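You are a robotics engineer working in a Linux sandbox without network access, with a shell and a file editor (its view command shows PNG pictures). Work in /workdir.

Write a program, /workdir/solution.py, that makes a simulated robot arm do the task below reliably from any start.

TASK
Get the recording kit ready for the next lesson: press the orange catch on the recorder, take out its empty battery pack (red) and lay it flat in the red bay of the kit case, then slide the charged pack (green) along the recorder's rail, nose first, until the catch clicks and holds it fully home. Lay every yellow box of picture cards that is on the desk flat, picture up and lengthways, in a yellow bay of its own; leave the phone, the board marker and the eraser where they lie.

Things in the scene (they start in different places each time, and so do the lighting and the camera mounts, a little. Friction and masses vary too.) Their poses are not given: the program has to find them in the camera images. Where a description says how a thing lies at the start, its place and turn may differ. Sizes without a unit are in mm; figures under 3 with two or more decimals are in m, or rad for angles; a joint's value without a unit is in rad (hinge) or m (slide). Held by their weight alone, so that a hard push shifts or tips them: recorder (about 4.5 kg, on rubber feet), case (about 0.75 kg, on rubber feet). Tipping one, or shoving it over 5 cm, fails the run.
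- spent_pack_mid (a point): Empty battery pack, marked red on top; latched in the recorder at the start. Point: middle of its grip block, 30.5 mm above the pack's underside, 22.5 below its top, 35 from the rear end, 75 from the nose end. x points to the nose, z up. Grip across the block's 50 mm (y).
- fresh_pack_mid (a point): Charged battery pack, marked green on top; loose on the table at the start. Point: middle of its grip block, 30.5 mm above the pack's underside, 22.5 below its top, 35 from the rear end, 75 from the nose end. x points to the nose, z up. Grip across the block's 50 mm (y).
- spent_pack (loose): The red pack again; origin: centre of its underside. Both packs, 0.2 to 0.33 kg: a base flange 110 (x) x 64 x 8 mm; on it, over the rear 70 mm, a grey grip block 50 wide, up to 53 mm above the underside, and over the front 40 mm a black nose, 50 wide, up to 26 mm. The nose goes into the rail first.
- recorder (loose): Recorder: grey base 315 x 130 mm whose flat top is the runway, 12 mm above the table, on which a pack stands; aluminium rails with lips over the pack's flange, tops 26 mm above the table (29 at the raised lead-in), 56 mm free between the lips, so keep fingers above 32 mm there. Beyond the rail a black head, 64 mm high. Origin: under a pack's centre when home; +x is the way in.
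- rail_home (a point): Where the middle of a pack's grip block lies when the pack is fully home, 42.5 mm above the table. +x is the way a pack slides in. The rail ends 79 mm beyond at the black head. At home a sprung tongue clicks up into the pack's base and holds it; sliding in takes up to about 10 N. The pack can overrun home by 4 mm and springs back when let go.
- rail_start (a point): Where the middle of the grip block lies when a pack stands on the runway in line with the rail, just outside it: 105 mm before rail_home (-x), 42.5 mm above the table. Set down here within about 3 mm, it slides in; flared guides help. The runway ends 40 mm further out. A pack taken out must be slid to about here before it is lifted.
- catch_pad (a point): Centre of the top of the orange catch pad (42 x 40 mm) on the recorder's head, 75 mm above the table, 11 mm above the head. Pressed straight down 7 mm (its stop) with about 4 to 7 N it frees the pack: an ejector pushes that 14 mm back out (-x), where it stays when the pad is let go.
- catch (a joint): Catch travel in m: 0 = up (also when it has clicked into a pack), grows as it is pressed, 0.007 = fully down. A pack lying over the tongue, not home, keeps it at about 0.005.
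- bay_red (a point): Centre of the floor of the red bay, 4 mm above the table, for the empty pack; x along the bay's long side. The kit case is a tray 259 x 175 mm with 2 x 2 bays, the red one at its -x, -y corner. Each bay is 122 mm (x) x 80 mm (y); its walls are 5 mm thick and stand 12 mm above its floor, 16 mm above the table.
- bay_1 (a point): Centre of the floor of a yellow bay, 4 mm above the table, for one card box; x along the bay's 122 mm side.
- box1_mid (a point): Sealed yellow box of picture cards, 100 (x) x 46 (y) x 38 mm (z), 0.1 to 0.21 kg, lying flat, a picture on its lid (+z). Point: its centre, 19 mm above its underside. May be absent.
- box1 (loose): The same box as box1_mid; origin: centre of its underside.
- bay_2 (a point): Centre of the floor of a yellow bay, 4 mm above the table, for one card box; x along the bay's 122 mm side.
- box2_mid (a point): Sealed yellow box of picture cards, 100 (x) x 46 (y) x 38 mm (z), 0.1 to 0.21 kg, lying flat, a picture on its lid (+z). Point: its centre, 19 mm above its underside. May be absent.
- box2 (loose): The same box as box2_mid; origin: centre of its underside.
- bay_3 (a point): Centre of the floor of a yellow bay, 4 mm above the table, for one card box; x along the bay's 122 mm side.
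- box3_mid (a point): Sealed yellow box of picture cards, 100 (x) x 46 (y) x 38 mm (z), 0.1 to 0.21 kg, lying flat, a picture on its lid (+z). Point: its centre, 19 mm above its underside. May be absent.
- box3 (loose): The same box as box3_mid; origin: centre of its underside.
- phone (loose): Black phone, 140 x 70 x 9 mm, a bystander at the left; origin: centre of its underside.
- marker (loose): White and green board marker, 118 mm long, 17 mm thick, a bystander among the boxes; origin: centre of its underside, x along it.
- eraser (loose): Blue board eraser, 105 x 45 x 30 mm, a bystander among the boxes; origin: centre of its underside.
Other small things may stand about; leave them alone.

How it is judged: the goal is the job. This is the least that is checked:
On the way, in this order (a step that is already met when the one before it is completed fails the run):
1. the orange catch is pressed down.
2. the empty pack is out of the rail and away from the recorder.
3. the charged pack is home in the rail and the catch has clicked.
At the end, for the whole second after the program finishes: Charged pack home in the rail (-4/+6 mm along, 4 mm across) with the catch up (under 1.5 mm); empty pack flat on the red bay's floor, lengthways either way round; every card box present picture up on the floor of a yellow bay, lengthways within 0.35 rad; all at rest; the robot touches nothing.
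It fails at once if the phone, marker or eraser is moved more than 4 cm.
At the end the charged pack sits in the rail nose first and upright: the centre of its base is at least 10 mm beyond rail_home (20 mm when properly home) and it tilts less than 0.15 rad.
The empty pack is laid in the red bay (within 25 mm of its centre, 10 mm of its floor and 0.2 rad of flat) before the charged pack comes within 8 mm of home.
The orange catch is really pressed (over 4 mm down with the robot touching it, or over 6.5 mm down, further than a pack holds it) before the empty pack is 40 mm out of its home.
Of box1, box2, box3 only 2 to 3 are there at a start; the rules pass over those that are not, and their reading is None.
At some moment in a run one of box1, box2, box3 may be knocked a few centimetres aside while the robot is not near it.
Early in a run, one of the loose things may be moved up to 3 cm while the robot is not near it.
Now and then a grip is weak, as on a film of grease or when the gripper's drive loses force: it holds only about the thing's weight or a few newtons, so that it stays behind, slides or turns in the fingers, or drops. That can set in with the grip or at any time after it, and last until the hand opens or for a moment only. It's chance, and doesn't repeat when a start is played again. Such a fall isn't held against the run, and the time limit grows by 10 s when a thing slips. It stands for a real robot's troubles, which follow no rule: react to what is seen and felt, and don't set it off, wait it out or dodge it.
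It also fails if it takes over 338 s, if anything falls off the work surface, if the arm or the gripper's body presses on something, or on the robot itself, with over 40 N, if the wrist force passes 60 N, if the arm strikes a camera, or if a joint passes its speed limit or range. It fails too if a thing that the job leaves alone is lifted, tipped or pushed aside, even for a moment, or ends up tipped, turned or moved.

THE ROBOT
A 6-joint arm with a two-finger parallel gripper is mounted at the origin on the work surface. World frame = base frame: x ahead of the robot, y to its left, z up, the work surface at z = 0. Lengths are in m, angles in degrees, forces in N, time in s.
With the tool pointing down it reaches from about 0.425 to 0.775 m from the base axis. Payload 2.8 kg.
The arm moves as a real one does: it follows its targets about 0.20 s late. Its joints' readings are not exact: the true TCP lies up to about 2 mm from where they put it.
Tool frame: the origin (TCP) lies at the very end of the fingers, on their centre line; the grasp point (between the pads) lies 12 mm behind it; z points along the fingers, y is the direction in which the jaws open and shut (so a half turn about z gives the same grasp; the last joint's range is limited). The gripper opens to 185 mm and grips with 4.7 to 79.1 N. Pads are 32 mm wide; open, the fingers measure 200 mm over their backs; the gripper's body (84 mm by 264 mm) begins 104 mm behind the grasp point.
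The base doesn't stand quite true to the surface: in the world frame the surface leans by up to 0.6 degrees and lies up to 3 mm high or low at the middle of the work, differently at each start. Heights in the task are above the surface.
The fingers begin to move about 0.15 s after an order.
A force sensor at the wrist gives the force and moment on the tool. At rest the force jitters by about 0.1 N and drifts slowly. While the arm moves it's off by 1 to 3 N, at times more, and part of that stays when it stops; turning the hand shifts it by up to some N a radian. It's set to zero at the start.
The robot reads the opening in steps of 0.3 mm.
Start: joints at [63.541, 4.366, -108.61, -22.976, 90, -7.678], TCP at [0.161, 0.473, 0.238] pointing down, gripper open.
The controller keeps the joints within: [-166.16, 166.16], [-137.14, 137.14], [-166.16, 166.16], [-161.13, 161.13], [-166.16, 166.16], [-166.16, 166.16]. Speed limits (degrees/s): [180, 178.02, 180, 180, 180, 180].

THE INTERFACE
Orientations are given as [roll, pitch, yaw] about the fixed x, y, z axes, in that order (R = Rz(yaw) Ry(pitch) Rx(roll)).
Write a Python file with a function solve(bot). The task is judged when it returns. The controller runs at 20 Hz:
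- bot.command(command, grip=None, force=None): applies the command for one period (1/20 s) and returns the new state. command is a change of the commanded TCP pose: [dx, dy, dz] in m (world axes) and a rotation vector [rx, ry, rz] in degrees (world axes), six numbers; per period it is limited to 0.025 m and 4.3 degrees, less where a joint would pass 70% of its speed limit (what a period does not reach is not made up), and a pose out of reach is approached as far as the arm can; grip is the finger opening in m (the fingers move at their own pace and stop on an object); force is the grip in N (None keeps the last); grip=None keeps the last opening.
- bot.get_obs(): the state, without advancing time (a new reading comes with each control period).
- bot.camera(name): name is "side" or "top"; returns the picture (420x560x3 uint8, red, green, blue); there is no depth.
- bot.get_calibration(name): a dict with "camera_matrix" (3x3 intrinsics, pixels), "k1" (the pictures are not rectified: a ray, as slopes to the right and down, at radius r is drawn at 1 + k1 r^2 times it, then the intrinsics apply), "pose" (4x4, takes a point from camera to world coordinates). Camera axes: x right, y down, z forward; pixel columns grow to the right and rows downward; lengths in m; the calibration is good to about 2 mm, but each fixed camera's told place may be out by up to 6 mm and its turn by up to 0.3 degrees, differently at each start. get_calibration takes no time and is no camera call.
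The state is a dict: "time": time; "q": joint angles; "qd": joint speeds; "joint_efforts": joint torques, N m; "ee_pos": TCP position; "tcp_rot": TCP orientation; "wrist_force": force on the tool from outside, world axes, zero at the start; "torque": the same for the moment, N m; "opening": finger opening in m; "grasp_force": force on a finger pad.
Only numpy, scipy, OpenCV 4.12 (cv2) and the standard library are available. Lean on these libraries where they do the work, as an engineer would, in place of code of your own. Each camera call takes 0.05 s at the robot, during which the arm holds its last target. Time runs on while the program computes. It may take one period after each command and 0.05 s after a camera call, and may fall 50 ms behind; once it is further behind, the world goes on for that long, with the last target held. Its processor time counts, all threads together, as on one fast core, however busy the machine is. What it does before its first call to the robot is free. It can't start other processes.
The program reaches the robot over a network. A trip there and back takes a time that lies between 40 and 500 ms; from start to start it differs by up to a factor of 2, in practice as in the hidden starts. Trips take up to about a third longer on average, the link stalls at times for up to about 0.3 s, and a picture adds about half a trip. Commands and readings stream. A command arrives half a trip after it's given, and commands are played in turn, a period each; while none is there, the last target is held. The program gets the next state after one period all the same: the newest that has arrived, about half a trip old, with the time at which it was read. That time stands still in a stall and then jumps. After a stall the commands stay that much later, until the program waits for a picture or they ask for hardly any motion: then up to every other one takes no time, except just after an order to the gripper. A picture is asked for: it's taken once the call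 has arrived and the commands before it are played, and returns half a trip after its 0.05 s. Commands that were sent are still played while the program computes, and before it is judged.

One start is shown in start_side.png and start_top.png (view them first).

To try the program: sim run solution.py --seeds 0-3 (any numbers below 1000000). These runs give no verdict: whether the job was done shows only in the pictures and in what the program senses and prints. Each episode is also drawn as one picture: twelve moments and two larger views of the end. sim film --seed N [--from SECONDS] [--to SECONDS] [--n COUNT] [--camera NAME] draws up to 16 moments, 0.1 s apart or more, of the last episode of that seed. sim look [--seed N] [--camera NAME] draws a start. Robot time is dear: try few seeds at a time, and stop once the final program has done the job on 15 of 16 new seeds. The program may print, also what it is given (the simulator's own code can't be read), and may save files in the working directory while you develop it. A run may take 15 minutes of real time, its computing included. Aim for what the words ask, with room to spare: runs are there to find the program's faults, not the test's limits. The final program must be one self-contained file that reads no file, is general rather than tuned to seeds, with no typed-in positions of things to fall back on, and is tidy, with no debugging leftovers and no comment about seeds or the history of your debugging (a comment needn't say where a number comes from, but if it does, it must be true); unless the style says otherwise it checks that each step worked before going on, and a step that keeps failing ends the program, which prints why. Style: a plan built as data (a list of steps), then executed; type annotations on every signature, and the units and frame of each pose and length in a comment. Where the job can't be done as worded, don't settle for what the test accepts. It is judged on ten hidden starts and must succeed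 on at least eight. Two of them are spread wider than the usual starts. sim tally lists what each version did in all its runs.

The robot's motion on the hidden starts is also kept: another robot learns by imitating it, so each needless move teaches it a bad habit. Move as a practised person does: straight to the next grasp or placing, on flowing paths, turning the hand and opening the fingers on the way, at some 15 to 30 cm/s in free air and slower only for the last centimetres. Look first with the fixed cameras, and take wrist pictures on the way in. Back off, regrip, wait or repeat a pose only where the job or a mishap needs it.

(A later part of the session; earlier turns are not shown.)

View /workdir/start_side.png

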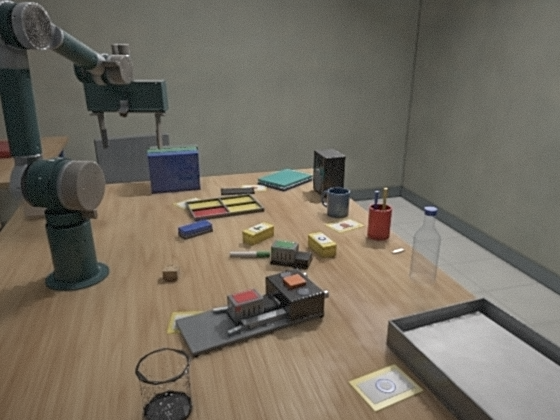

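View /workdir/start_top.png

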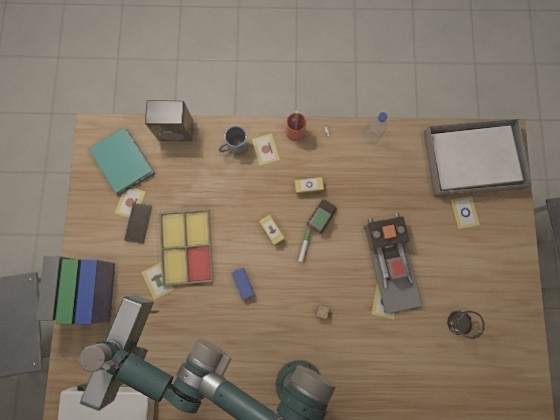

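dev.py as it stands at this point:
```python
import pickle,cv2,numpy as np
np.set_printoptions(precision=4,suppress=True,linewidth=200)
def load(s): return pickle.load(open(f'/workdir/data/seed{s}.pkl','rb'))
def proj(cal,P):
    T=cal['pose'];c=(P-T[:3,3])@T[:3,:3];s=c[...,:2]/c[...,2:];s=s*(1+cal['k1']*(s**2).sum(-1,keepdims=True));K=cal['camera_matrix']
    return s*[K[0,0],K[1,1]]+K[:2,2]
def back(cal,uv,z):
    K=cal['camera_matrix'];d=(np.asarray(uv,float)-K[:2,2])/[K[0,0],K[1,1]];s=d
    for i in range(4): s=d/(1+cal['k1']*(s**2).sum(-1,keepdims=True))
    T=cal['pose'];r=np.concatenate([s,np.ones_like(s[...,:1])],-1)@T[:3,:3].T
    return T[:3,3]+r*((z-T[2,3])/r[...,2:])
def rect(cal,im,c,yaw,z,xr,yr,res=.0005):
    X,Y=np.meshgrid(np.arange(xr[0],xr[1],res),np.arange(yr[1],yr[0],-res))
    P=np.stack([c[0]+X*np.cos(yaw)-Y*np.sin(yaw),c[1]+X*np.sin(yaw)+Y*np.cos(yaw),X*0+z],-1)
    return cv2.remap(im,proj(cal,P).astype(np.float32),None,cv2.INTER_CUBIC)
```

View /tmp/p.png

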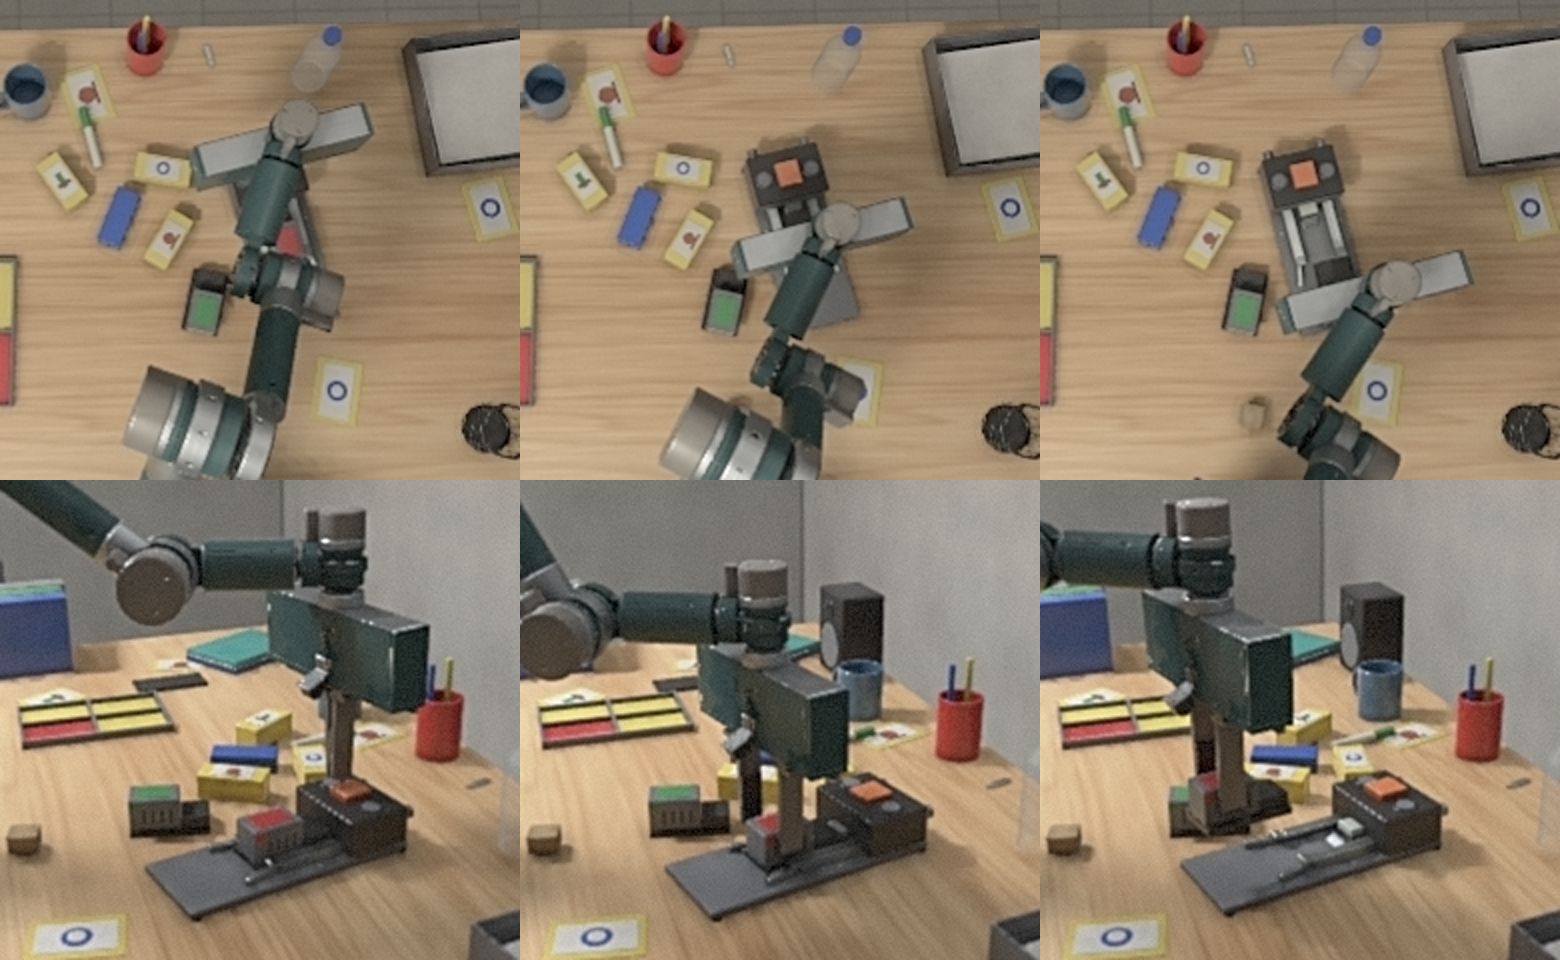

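```bash
cd /workdir; cat > /tmp/g.py <<'E'
import sys;sys.path.insert(0,'/workdir')
from dev import *
D=pickle.load(open('data/probe.pkl','rb'))
H=.215
def v(cal,im,o): return rect(cal,im,o['ee_pos'],np.radians(o['tcp_rot'][2])+np.pi/2,o['ee_pos'][2]+H,(-.16,.16),(-.07,.07))
A=[v(D['cal_top'],p[0],p[2]) for p in D['pics']]
B=[v(d['cal_top'],d['top'][0],d['obs']) for d in map(load,range(24))]
S=[]
for p in D['pics']:
    o=p[2];y=np.radians(o['tcp_rot'][2]);R=np.array([[np.cos(y),-np.sin(y),0],[np.sin(y),np.cos(y),0],[0,0,1]])
    im=cv2.resize(p[1],None,fx=4,fy=4,interpolation=2)
    for q in [(a*.03,b*.132,z) for a in(-1,1) for b in(-1,1) for z in(.116,H)]+[(0,0,0)]:
        u=(proj(D['cal_side'],o['ee_pos']+R@q)+.5)*4;cv2.circle(im,tuple(u.astype(int)),2,(255,0,0),-1)
    u=u.astype(int);S.append(np.pad(im,((400,0),(0,0),(0,0)))[u[1]-120:u[1]+440,u[0]-240:u[0]+240])
L=A+[B[2],B[5],B[6],B[19],B[10],np.mean(B,0).astype(np.uint8)]
cv2.imwrite('/tmp/g.png',np.vstack([np.hstack(L[i:i+3]) for i in range(0,12,3)]+[np.hstack([S[0],S[1],S[3],S[4]])])[...,::-1])
E
python3 /tmp/g.py
```

View /tmp/g.png

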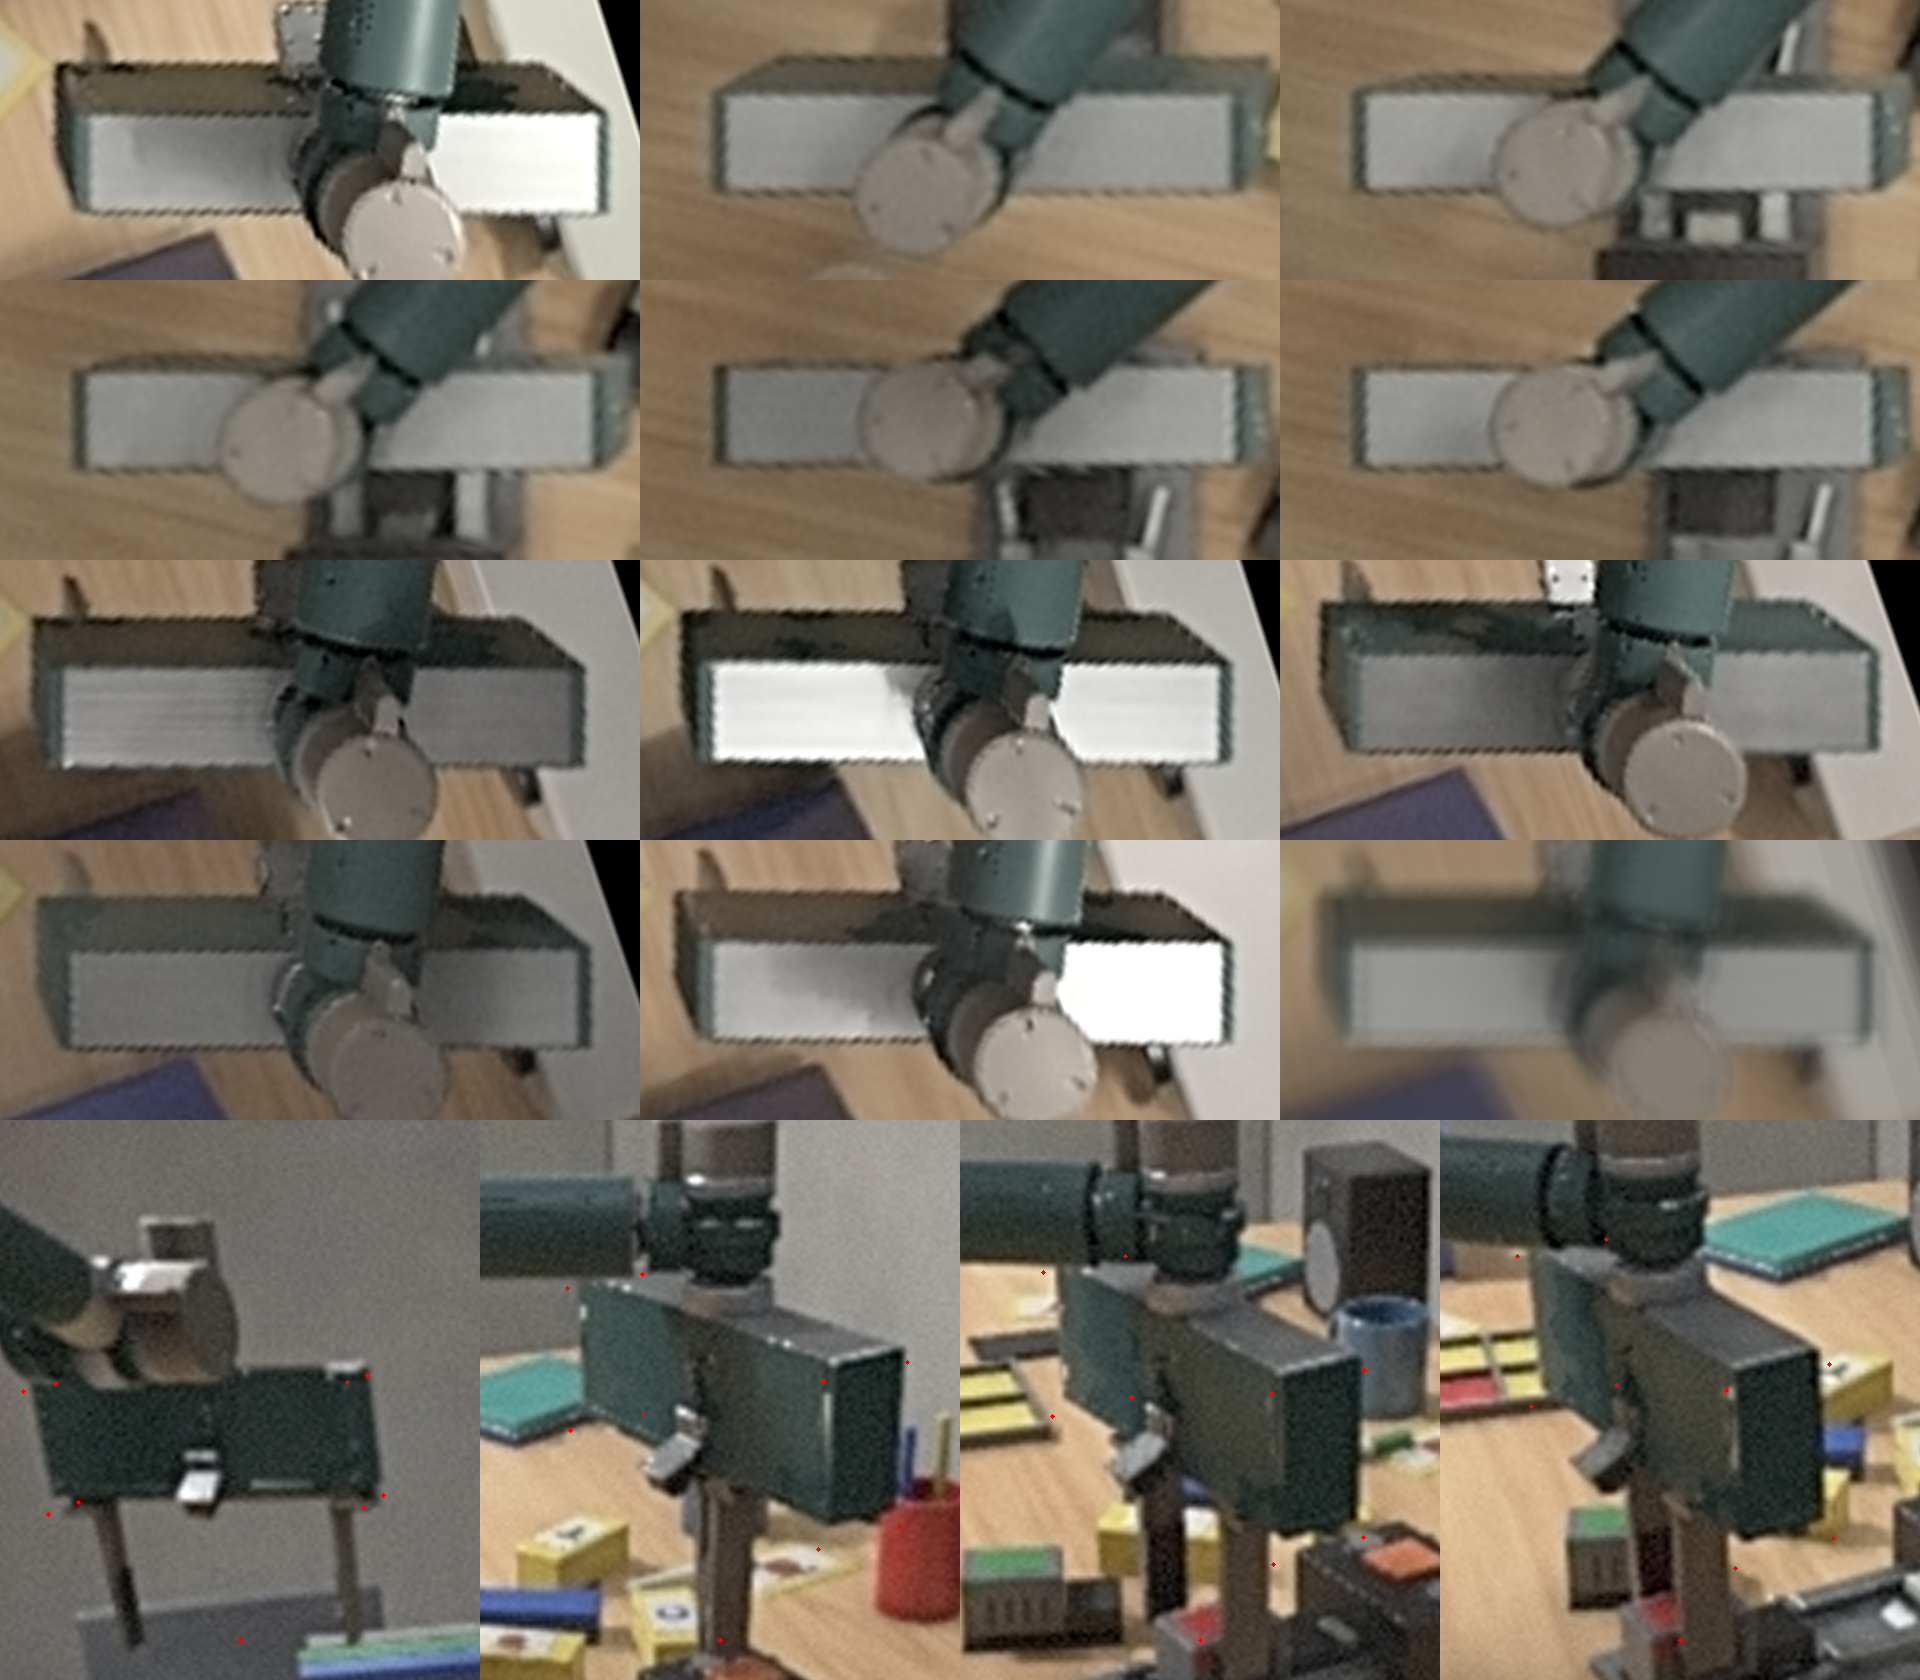

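```bash
cd /workdir; cat > part1.py <<'E'
"""Swap the recorder's battery pack and stow the boxes of picture cards in the kit case.

Lengths are in m, angles in rad, forces in N and times in s unless a comment says otherwise.
Frames:
  robot  the base frame, in which the arm is commanded;
  desk   the base frame as the top camera's told calibration shows it, with the surface at
         z = 0; a few mm off the robot frame (Scene.to_robot converts);
  own    fixed to a thing: x along it, z up from what it stands on.
A pose is (x, y, yaw) of a thing's own frame in the desk frame.
"""
import copy
from dataclasses import dataclass, field
from functools import partial
from typing import Any, Callable, Sequence

import cv2
import numpy as np
from scipy.optimize import least_squares
from scipy.spatial.transform import Rotation

cv2.setNumThreads(1)

Array = np.ndarray
UP = np.array([0.0, 0.0, 1.0])


def wrap(angle: float, period: float = 2 * np.pi) -> float:
    """The angle (rad) brought within half a period of zero."""
    return (angle + period / 2) % period - period / 2


def heading(yaw: float) -> Array:
    """Level unit vector at a yaw (rad)."""
    return np.array([np.cos(yaw), np.sin(yaw), 0.0])


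def to_desk(pose: Array, points: Any) -> Array:
    """Points (m) from the own frame of a thing at a pose into the desk frame."""
    axes = np.array([heading(pose[2]), heading(pose[2] + np.pi / 2), UP])
    return np.asarray(points) @ axes + [pose[0], pose[1], 0.0]


def shifted(pose: Array, along: float, across: float = 0.0) -> Array:
    """A pose moved along its own x and y (m)."""
    return np.append(to_desk(pose, [along, across, 0.0])[:2], pose[2])


def relative(pose: Array, frame: Array) -> Array:
    """A pose as (along, across, turn) in the own frame of another pose (m, m, rad)."""
    gap = np.append(pose[:2] - frame[:2], 0.0)
    return np.array([gap @ heading(frame[2]), gap @ heading(frame[2] + np.pi / 2),
                     wrap(pose[2] - frame[2])])


# ---------------------------------------------------------------- what the things look like

# Weights on (red, green, blue) that are higher just inside an edge than just outside it.
BRIGHT = (0.33, 0.34, 0.33)
DARK = (-0.6, -0.2, 0.0)
GREY = (-1.5, 0.0, 1.2)
WHITE = (0.0, 0.0, 1.0)
RED = (1.0, -1.0, 0.0)
WARM = (1.0, 0.0, -0.6)
YELLOW = (-0.8, 1.6, 0.0)
GREEN = (-1.0, 1.8, -0.8)
BLUE = (-0.6, 0.0, 0.6)


def outline(x0: float, x1: float, width: float, z: float, colour: Sequence[float],
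            sides: str = "fblr", y: float = 0.0, pitch: float = 0.007) -> Array:
    """Samples on the front, back, left and right edges of a level rectangle (m, own frame).

    Each row holds a point (3), the edge's anticlockwise direction (3) and colour weights (3).
    """
    y0, y1 = y - width / 2, y + width / 2
    ends = {"r": (x0, y0, x1, y0), "f": (x1, y0, x1, y1),
            "l": (x1, y1, x0, y1), "b": (x0, y1, x0, y0)}
    rows = []
    for side in sides:
        start, end = np.c_[np.reshape(ends[side], (2, 2)), [z, z]]
        length = np.linalg.norm(end - start)
        for share in np.linspace(0.12, 0.88, max(2, round(length / pitch))):
            rows.append([*(start + share * (end - start)), *(end - start) / length, *colour])
    return np.array(rows)


@dataclass(frozen=True, eq=False)
class Shape:
    """The look and the bulk of a kind of thing; all lengths in m in its own frame."""
    edges: Array                                # rows as made by outline()
    bulk: tuple[float, float, float, float]     # back x, front x, width, height
    colour: str = ""                            # of the patch by which it is first spotted
    patch: tuple[float, ...] = ()               # that patch's x, y, z and area (m^2)
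    period: float = 2 * np.pi                   # turn (rad) after which it looks the same


def pack_shape(label: Sequence[float], colour: str) -> Shape:
    """A battery pack; its own origin lies under the middle of the grip block."""
    return Shape(np.vstack([outline(-0.026, 0.026, 0.038, 0.053, label, pitch=0.005),
                            outline(-0.035, 0.035, 0.050, 0.053, BRIGHT, "f", pitch=0.005),
                            outline(-0.035, 0.075, 0.064, 0.006, DARK, "lr"),
                            outline(0.035, 0.075, 0.050, 0.014, DARK, "f")]),
                 (-0.035, 0.075, 0.064, 0.053), colour, (0.0, 0.0, 0.053, 0.0020))


RUNWAY_Z = 0.012        # m above the surface
BAY_FLOOR_Z = 0.004     # m above the surface
PAD = np.array([0.125, 0.0, 0.075])     # m, recorder's own frame (origin under rail_home)
RED_BAY = (-0.0635, -0.0425)            # m, case's own frame (origin at its centre)
YELLOW_BAYS = ((0.0635, -0.0425), (0.0635, 0.0425), (-0.0635, 0.0425))      # likewise

RECORDER = Shape(np.vstack([outline(0.104, 0.146, 0.040, 0.075, WARM, pitch=0.004),
                            outline(-0.145, 0.030, 0.130, 0.008, GREY, "blr", pitch=0.010)]),
                 (-0.145, 0.180, 0.130, 0.075), "orange", (*PAD, 0.0017))
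CASE = Shape(np.vstack([outline(x - 0.060, x + 0.060, 0.077, 0.010, WARM, y=y, pitch=0.016)
                        for x, y in (RED_BAY, *YELLOW_BAYS)]),
             (-0.130, 0.130, 0.175, 0.016), "red", (*RED_BAY, 0.010, 0.0092))
SPENT_PACK = pack_shape(RED, "red")
FRESH_PACK = pack_shape(GREEN, "green")
BOX = Shape(np.vstack([outline(-0.050, 0.050, 0.046, 0.038, YELLOW, pitch=0.009),
                       outline(-0.030, 0.030, 0.040, 0.038, WHITE, pitch=0.005)]),
            (-0.050, 0.050, 0.046, 0.038), "white", (0.0, 0.0, 0.038, 0.0022), np.pi)
ERASER = Shape(outline(-0.0525, 0.0525, 0.046, 0.027, BLUE),
               (-0.0525, 0.0525, 0.045, 0.030), "blue", (0.0, 0.0, 0.027, 0.0048), np.pi)
MARKER = Shape(np.vstack([outline(0.019, 0.059, 0.018, 0.009, GREEN, pitch=0.005),
                          outline(-0.059, 0.019, 0.014, 0.011, WHITE)]),
               (-0.059, 0.059, 0.019, 0.018), "green", (0.039, 0.0, 0.009, 0.0006))
# The plate on top of the gripper's body; own frame: origin at the TCP, x along the jaws' travel.
PLATE_Z = 0.229
PLATE = Shape(np.vstack([outline(0.055, 0.126, 0.048, PLATE_Z, WHITE, "flr", pitch=0.006),
                         outline(-0.126, -0.055, 0.048, PLATE_Z, WHITE, "blr", pitch=0.006)]),
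              (-0.132, 0.132, 0.084, PLATE_Z))

# Hue from and to (degrees), then the saturation bands that are tried in turn, of each colour.
PATCH_COLOURS = {
    "red": (-20, 11, ((0.22, 1), (0.36, 1))),
    "orange": (10, 25, ((0.28, 1), (0.42, 1))),
    "green": (80, 155, ((0.10, 1), (0.18, 1))),
    "blue": (200, 250, ((0.2, 1),)),
    "white": (0, 360, ((0, 0.17), (0, 0.22), (0, 0.27))),
}
WORK_AREA = ((0.20, 0.92), (-0.62, 0.62))   # x and y ranges searched (m, desk frame)
CAMERA_DOUBT = np.array([0.0035] * 3 + [0.003] * 3)     # spread of the told place (m), turn (rad)
FULL_CONTRAST = 22.0                        # grey levels across a clear edge


# ---------------------------------------------------------------- pictures

class Camera:
    """A pinhole camera with radial distortion."""

    def __init__(self, calibration: dict[str, Any]) -> None:
        matrix, pose = np.array(calibration["camera_matrix"]), np.array(calibration["pose"])
        self.focal, self.centre = matrix.diagonal()[:2], matrix[:2, 2]      # pixels
        self.k1 = calibration["k1"]
        self.axes, self.place = pose[:3, :3], pose[:3, 3]                   # place in m

    def corrected(self, change: Array) -> "Camera":
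        """This camera, shifted by change[:3] (m) and turned by change[3:] (rad)."""
        other = copy.copy(self)
        other.place = self.place + change[:3]
        other.axes = cv2.Rodrigues(change[3:])[0] @ self.axes
        return other

    def project(self, points: Array) -> Array:
        """Pixels at which points (m) are drawn."""
        local = (points - self.place) @ self.axes
        slope = local[..., :2] / local[..., 2:]
        stretch = 1 + self.k1 * np.sum(slope ** 2, -1, keepdims=True)
        return slope * stretch * self.focal + self.centre

    def locate(self, pixel: Array, z: float) -> Array:
        """The point (m) at height z (m) that is drawn at a pixel."""
        slope = drawn = (pixel - self.centre) / self.focal
        for _ in range(3):
            slope = drawn / (1 + self.k1 * slope @ slope)
        ray = self.axes @ np.append(slope, 1.0)
        return self.place + ray * (z - self.place[2]) / ray[2]


class Picture:
    """One picture, and the fitting of shapes to it. Every `base` is a height (m, desk frame)."""

    def __init__(self, image: Array, camera: Camera) -> None:
        self.camera = camera
        self.image = image.astype(np.float32)
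        x, y = np.meshgrid(*(np.linspace(*span, 30) for span in WORK_AREA))
        wood = np.median(self.sample(camera.project(np.dstack([x, y, 0 * x]))), axis=(0, 1))
        self.image *= np.float32([155, 130, 102]) / wood    # evens out the light's level and tint

    def sample(self, pixels: Array) -> Array:
        """Colours at a two-dimensional array of pixels."""
        return cv2.remap(self.image, pixels.astype(np.float32), None, cv2.INTER_LINEAR)

    def draw(self, shape: Shape, pose: Array, base: float) -> tuple[Array, Array]:
        """Pixels of a shape's edge samples, and their outward normals in the picture."""
        points = shape.edges[:, :3] + base * UP
        pixels, ahead = self.camera.project(
            to_desk(pose, [points, points + 0.001 * shape.edges[:, 3:6]]))
        normals = (ahead - pixels)[:, ::-1] * [-1, 1]
        return pixels, normals / np.linalg.norm(normals, axis=1, keepdims=True)

    def contrast(self, shape: Shape, pixels: Array, normals: Array) -> Array:
        """Strength of each edge sample (1 is a clear edge), for each row of pixels."""
        step = self.sample(pixels - normals) - self.sample(pixels + normals)
        return np.einsum("mnc,nc->mn", step, shape.edges[:, 6:]) / FULL_CONTRAST

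    def search(self, shape: Shape, guesses: Sequence[Array], base: float,
               reach: float) -> tuple[Array, float]:
        """Best pose within reach (m) of any of the guesses, and its score (at most 1)."""
        steps = np.linspace(-reach, reach, 2 * round(reach / 0.003) + 1)
        moves = np.stack(np.meshgrid(steps, steps, [0.0]), -1).reshape(-1, 3)
        best = (guesses[0], -np.inf)
        for guess in guesses:
            pixels, normals = self.draw(shape, guess, base)
            top = np.append(guess[:2], base + shape.bulk[3])
            slides = self.camera.project(top + moves) - self.camera.project(top)
            scores = self.contrast(shape, pixels + slides[:, None], normals).clip(-0.3, 1).mean(1)
            if scores.max() > best[1]:
                best = (guess + moves[scores.argmax()], scores.max())
        return best

    def match(self, shape: Shape, pose: Array, base: float) -> Callable[[Camera, Array], Array]:
        """Find the edges near a posed shape; returns their misfit (pixels) for a camera and pose."""
        pixels, normals = self.draw(shape, pose, base)
        steps = np.linspace(-2.4, 2.4, 25)      # pixels
        strength = self.contrast(shape, pixels + steps[:, None, None] * normals, normals)
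        found = (strength.max(0) > 0.4) & (np.abs(steps[strength.argmax(0)]) < 2.0)
        crest = np.maximum(strength - 0.7 * strength.max(0), 1e-9)
        seen = pixels + (steps @ crest / crest.sum(0))[:, None] * normals
        points, seen, normals = shape.edges[found, :3] + base * UP, seen[found], normals[found]

        def misfit(camera: Camera, trial: Array) -> Array:
            return np.sum((camera.project(to_desk(trial, points)) - seen) * normals, axis=1)
        return misfit

    def fit(self, shape: Shape, guesses: Sequence[Array], base: float,
            reach: float) -> tuple[Array, float]:
        """Like search, to a fraction of a pixel; the score is the share of the edges seen."""
        pose, score = self.search(shape, guesses, base, reach)
        if score < 0.3:
            return pose, 0.0
        for _ in range(2):
            misfit = partial(self.match(shape, pose, base), self.camera)
            if len(misfit(pose)) < 8:
                return pose, 0.0
            result = least_squares(misfit, pose, loss="soft_l1", f_scale=0.5,
                                   x_scale=[1, 1, 20], ftol=1e-3)
            pose, score = result.x, np.sum(np.abs(result.fun) < 1.1) / len(shape.edges)
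        return pose, score

    def patches(self, shape: Shape, base: float) -> list[Array]:
        """Centres (m, desk frame) of the blobs with the colour and size of a shape's patch."""
        hue, saturation, value = cv2.split(cv2.cvtColor(self.image, cv2.COLOR_RGB2HSV))
        first, last, bands = PATCH_COLOURS[shape.colour]
        tinted = ((hue - first) % 360 <= last - first) & (value > 55)
        if shape.colour == "white":
            tinted &= value > 120
        z, area = base + shape.patch[2], shape.patch[3]
        size = area * (self.camera.focal[0] / (self.camera.place[2] - z)) ** 2      # pixels
        centres: list[Array] = []
        for low, high in bands:
            mask = (tinted & (saturation >= low) & (saturation <= high)).astype(np.uint8)
            _, _, stats, middles = cv2.connectedComponentsWithStats(mask, connectivity=4)
            ratio = stats[:, cv2.CC_STAT_AREA] / size
            for middle in middles[(ratio > 0.35) & (ratio < 1.6)]:
                point = self.camera.locate(middle, z)
                if (all(span[0] < at < span[1] for at, span in zip(point, WORK_AREA))
                        and all(np.linalg.norm(point - other) > 0.005 for other in centres)):
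                    centres.append(point)
        return centres

    def find(self, shape: Shape, base: float = 0.0) -> list[Array]:
        """Poses of all things of a shape that are in plain view, the clearest first."""
        fits = []
        for centre in self.patches(shape, base):
            yaws = np.arange(0, shape.period, 0.007 / shape.bulk[1])
            guesses = [shifted(np.append(centre[:2], yaw), -shape.patch[0], -shape.patch[1])
                       for yaw in yaws]
            fits.append(self.fit(shape, guesses, base, 0.006))
        self.dbg = sorted([round(float(f[1]), 2) for f in fits], reverse=True)  #DBG
        poses: list[Array] = []
        for index in np.argsort([-score for _, score in fits]):
            pose, score = fits[index]
            if score > 0.62 and all(np.hypot(*(pose - other)[:2]) > 0.035 for other in poses):
                poses.append(pose)
        return poses
E
cat > /tmp/v.py <<'E'
import sys,time;sys.path.insert(0,'/workdir')
from dev import *
from part1 import *
ims=[];PL=[]
for s in range(24):
    d=load(s);cam=Camera(d['cal_top']);t=time.process_time();P=Picture(d['top'][0],cam);out=[];big=cv2.resize(d['top'][0],None,fx=3,fy=3,interpolation=2);F={}
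    for n,sh,b in(('rec',RECORDER,0),('case',CASE,0),('sp',SPENT_PACK,.012),('fr',FRESH_PACK,0),('box',BOX,0),('er',ERASER,0),('mk',MARKER,0)):
        F[n]=f=P.find(sh,b);out.append(f'{n}{P.dbg[:len(f)]}{P.dbg[len(f):len(f)+1]}')
        for p in f:
            for u in P.draw(sh,p,b)[0]: cv2.circle(big,tuple(((u+.5)*3).astype(int)),1,(255,0,255),-1)
    o=d['obs'];g=np.r_[o['ee_pos'][:2],np.radians(o['tcp_rot'][2]+90)];p,q=P.fit(PLATE,[g],o['ee_pos'][2],.018);PL.append(p-g)
    print(s,'%.2fs'%(time.process_time()-t),*out,(relative(F['sp'][0],F['rec'][0])*[1e3,1e3,57.3]).round(1) if F['sp'] and F['rec'] else None,((p-g)*[1e3,1e3,57.3]).round(1),round(q,2))
    ims.append(big[420:930,420:1320])
print(np.mean(PL,0),np.std(PL,0))
cv2.imwrite('/tmp/v.png',np.vstack([np.hstack([ims[i],ims[j]]) for i,j in((1,6),(13,15),(16,22))])[...,::-1])
E
python3 /tmp/v.py
```

View /tmp/v.png

```text
0 0.79s rec[0.89][0.42] case[0.63][] sp[0.92][0.29] fr[1.0][] box[1.0, 1.0][0.54] er[1.0][] mk[1.0][0.52] [1.  2.6 0.7] [ 4.8  3.9 -0.2] 1.0
1 0.92s rec[0.94][0.33] case[0.87][0.0] sp[0.82][0.0] fr[1.0][] box[1.0, 1.0, 0.97][0.53] er[1.0][] mk[0.98][0.52] [ 1.1 -1.9 -1.4] [-5.2  9.  -0.1] 0.98
2 0.69s rec[0.8][0.27] case[0.62][] sp[0.89][0.28] fr[0.96][] box[1.0, 1.0, 0.96][0.6] er[1.0][] mk[1.0][0.52] [ 0.8  3.1 -0. ] [6.1 2.2 0.2] 0.97
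3 0.80s rec[0.88][0.26] case[0.85][] sp[0.84][0.0] fr[0.95][0.0] box[1.0, 1.0, 1.0, 0.67, 0.64][0.56] er[1.0][] mk[1.0][0.54] [ 1.2 -1.  -2.7] [ 0.8 -2.7  0.1] 0.95
4 0.74s rec[1.0][0.29] case[0.75][0.0] sp[0.94][0.0] fr[0.96][] box[1.0, 0.93][0.58] er[1.0][] mk[1.0][0.58] [0.1 2.5 0.8] [ 0.4 -0.3 -0.5] 0.89
5 0.80s rec[0.91][0.47] case[0.83][] sp[0.84][0.0] fr[0.93][] box[1.0, 0.99][0.99] er[1.0][] mk[1.0][0.54] [ 0.6 -0.9 -2.1] [ 1.1  1.3 -0.3] 1.0
6 0.66s rec[1.0][0.27] case[0.71][] sp[0.94][0.0] fr[0.88][0.0] box[1.0, 0.96, 0.93][0.6] er[1.0][] mk[1.0][0.46] [0.8 2.6 0.4] [-3.5 -2.8 -0.1] 0.94
7 0.69s rec[0.92][0.51] case[0.84][] sp[0.92][0.38] fr[1.0][] box[1.0, 1.0, 1.0, 0.62][0.57] er[1.0][] mk[1.0][0.58] [ 1.5 -2.1  0. ] [-2.2 -3.3  0.1] 0.98
8 0.88s rec[0.99][0.46] case[0.8][] sp[0.84][0.0] fr[1.0][0.0] box[1.0, 1.0][0.58] er[1.0][] mk[0.98][0.5] [1.  0.2 0.5] [ 1.7 -0.5 -0.7] 0.92
9 0.73s rec[0.87][0.36] case[0.87][] sp[0.82][0.28] fr[0.89][] box[1.0, 1.0][0.61] er[1.0][] mk[1.0][0.52] [ 0.8  0.5 -2.6] [ 7.4  3.6 -0.1] 1.0
10 0.97s rec[0.99][0.35] case[0.66][] sp[0.92][0.0] fr[0.88][] box[1.0, 1.0, 0.94][0.62] er[1.0][] mk[][0.48] [1.1 2.6 0.5] [ 0.4  1.2 -0.3] 1.0
11 0.74s rec[1.0][0.26] case[0.72][] sp[0.87][0.4] fr[0.85][0.0] box[1.0, 1.0, 1.0][0.58] er[1.0][] mk[1.0][0.44] [0.3 1.3 1. ] [-6.4 -0.7 -0.2] 0.75
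12 0.67s rec[0.78][0.34] case[][0.62] sp[0.85][0.32] fr[0.91][] box[1.0, 1.0, 0.9, 0.62, 0.62][0.54] er[1.0][] mk[1.0][0.4] [ 0.5 -3.7 -2.6] [ 1.6  3.7 -0.3] 0.94
13 0.44s rec[0.88][0.0] case[0.96][] sp[0.89][0.0] fr[0.85][] box[1.0, 1.0][1.0] er[1.0][] mk[1.0][0.44] [ 0.7 -3.3 -2. ] [3.4 4.  0.1] 0.98
14 0.79s rec[0.89][0.25] case[0.81][] sp[0.92][0.41] fr[0.96][] box[1.0, 1.0][0.54] er[1.0][] mk[1.0][0.52] [ 0.5 -2.7 -1.3] [-4.2  5.1 -0. ] 0.89
15 0.65s rec[0.76][0.43] case[0.95][] sp[0.85][0.32] fr[0.92][] box[1.0, 1.0, 1.0][0.57] er[1.0][] mk[][0.5] [0.9 1.9 1.6] [-1.5  3.6 -0.1] 0.94
16 0.72s rec[0.82][0.0] case[0.66][0.0] sp[0.85][0.31] fr[0.96][] box[1.0, 1.0, 0.68, 0.62][0.56] er[1.0][] mk[1.0][0.48] [ 0.4 -4.2 -1.5] [-2.2 -4.1 -0.2] 1.0
17 0.65s rec[0.89][0.3] case[0.63][] sp[0.95][0.0] fr[1.0][] box[1.0, 0.93][0.93] er[1.0][] mk[1.0][0.54] [0.9 1.9 0.7] [-6.7  6.4 -0.1] 1.0
18 0.72s rec[0.97][0.37] case[0.77][] sp[0.91][0.0] fr[0.98][] box[0.97, 0.97][0.68] er[1.0][] mk[1.0][0.48] [ 1.2 -2.5 -0.8] [ 3.7  1.4 -0.3] 0.84
19 0.74s rec[0.97][0.11] case[0.66][] sp[0.89][0.0] fr[0.91][] box[1.0, 1.0, 1.0][0.56] er[1.0][] mk[1.0][0.42] [ 0.6 -2.1  0.8] [3.1 3.7 0.1] 1.0
20 0.59s rec[0.97][0.24] case[0.7][] sp[0.92][0.0] fr[0.94][] box[1.0, 1.0][0.54] er[1.0][] mk[1.0][0.54] [-0.1 -2.8 -1.1] [-1.1 -2.6 -0.3] 0.94
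21 0.69s rec[0.81][0.33] case[0.89][] sp[0.91][] fr[1.0][0.0] box[1.0, 1.0][0.58] er[1.0][] mk[1.0][0.36] [0.5 2.2 0.3] [ 4.9  7.6 -0.2] 0.94
22 0.68s rec[0.97][0.54] case[0.81][] sp[0.85][0.0] fr[0.88][] box[1.0, 1.0, 1.0][0.57] er[1.0][] mk[1.0][0.4] [ 1.2 -1.9 -2.2] [-0.5 -0.6 -0.2] 0.95
23 0.79s rec[0.84][0.44] case[0.85][] sp[0.96][0.41] fr[0.93][] box[1.0, 1.0, 0.99, 0.64][0.57] er[1.0][] mk[1.0][0.5] [1.4 0.9 0.1] [ 1.8 -2.5 -0.4] 0.92
[ 0.0003  0.0015 -0.003 ] [0.0038 0.0035 0.0036]
```

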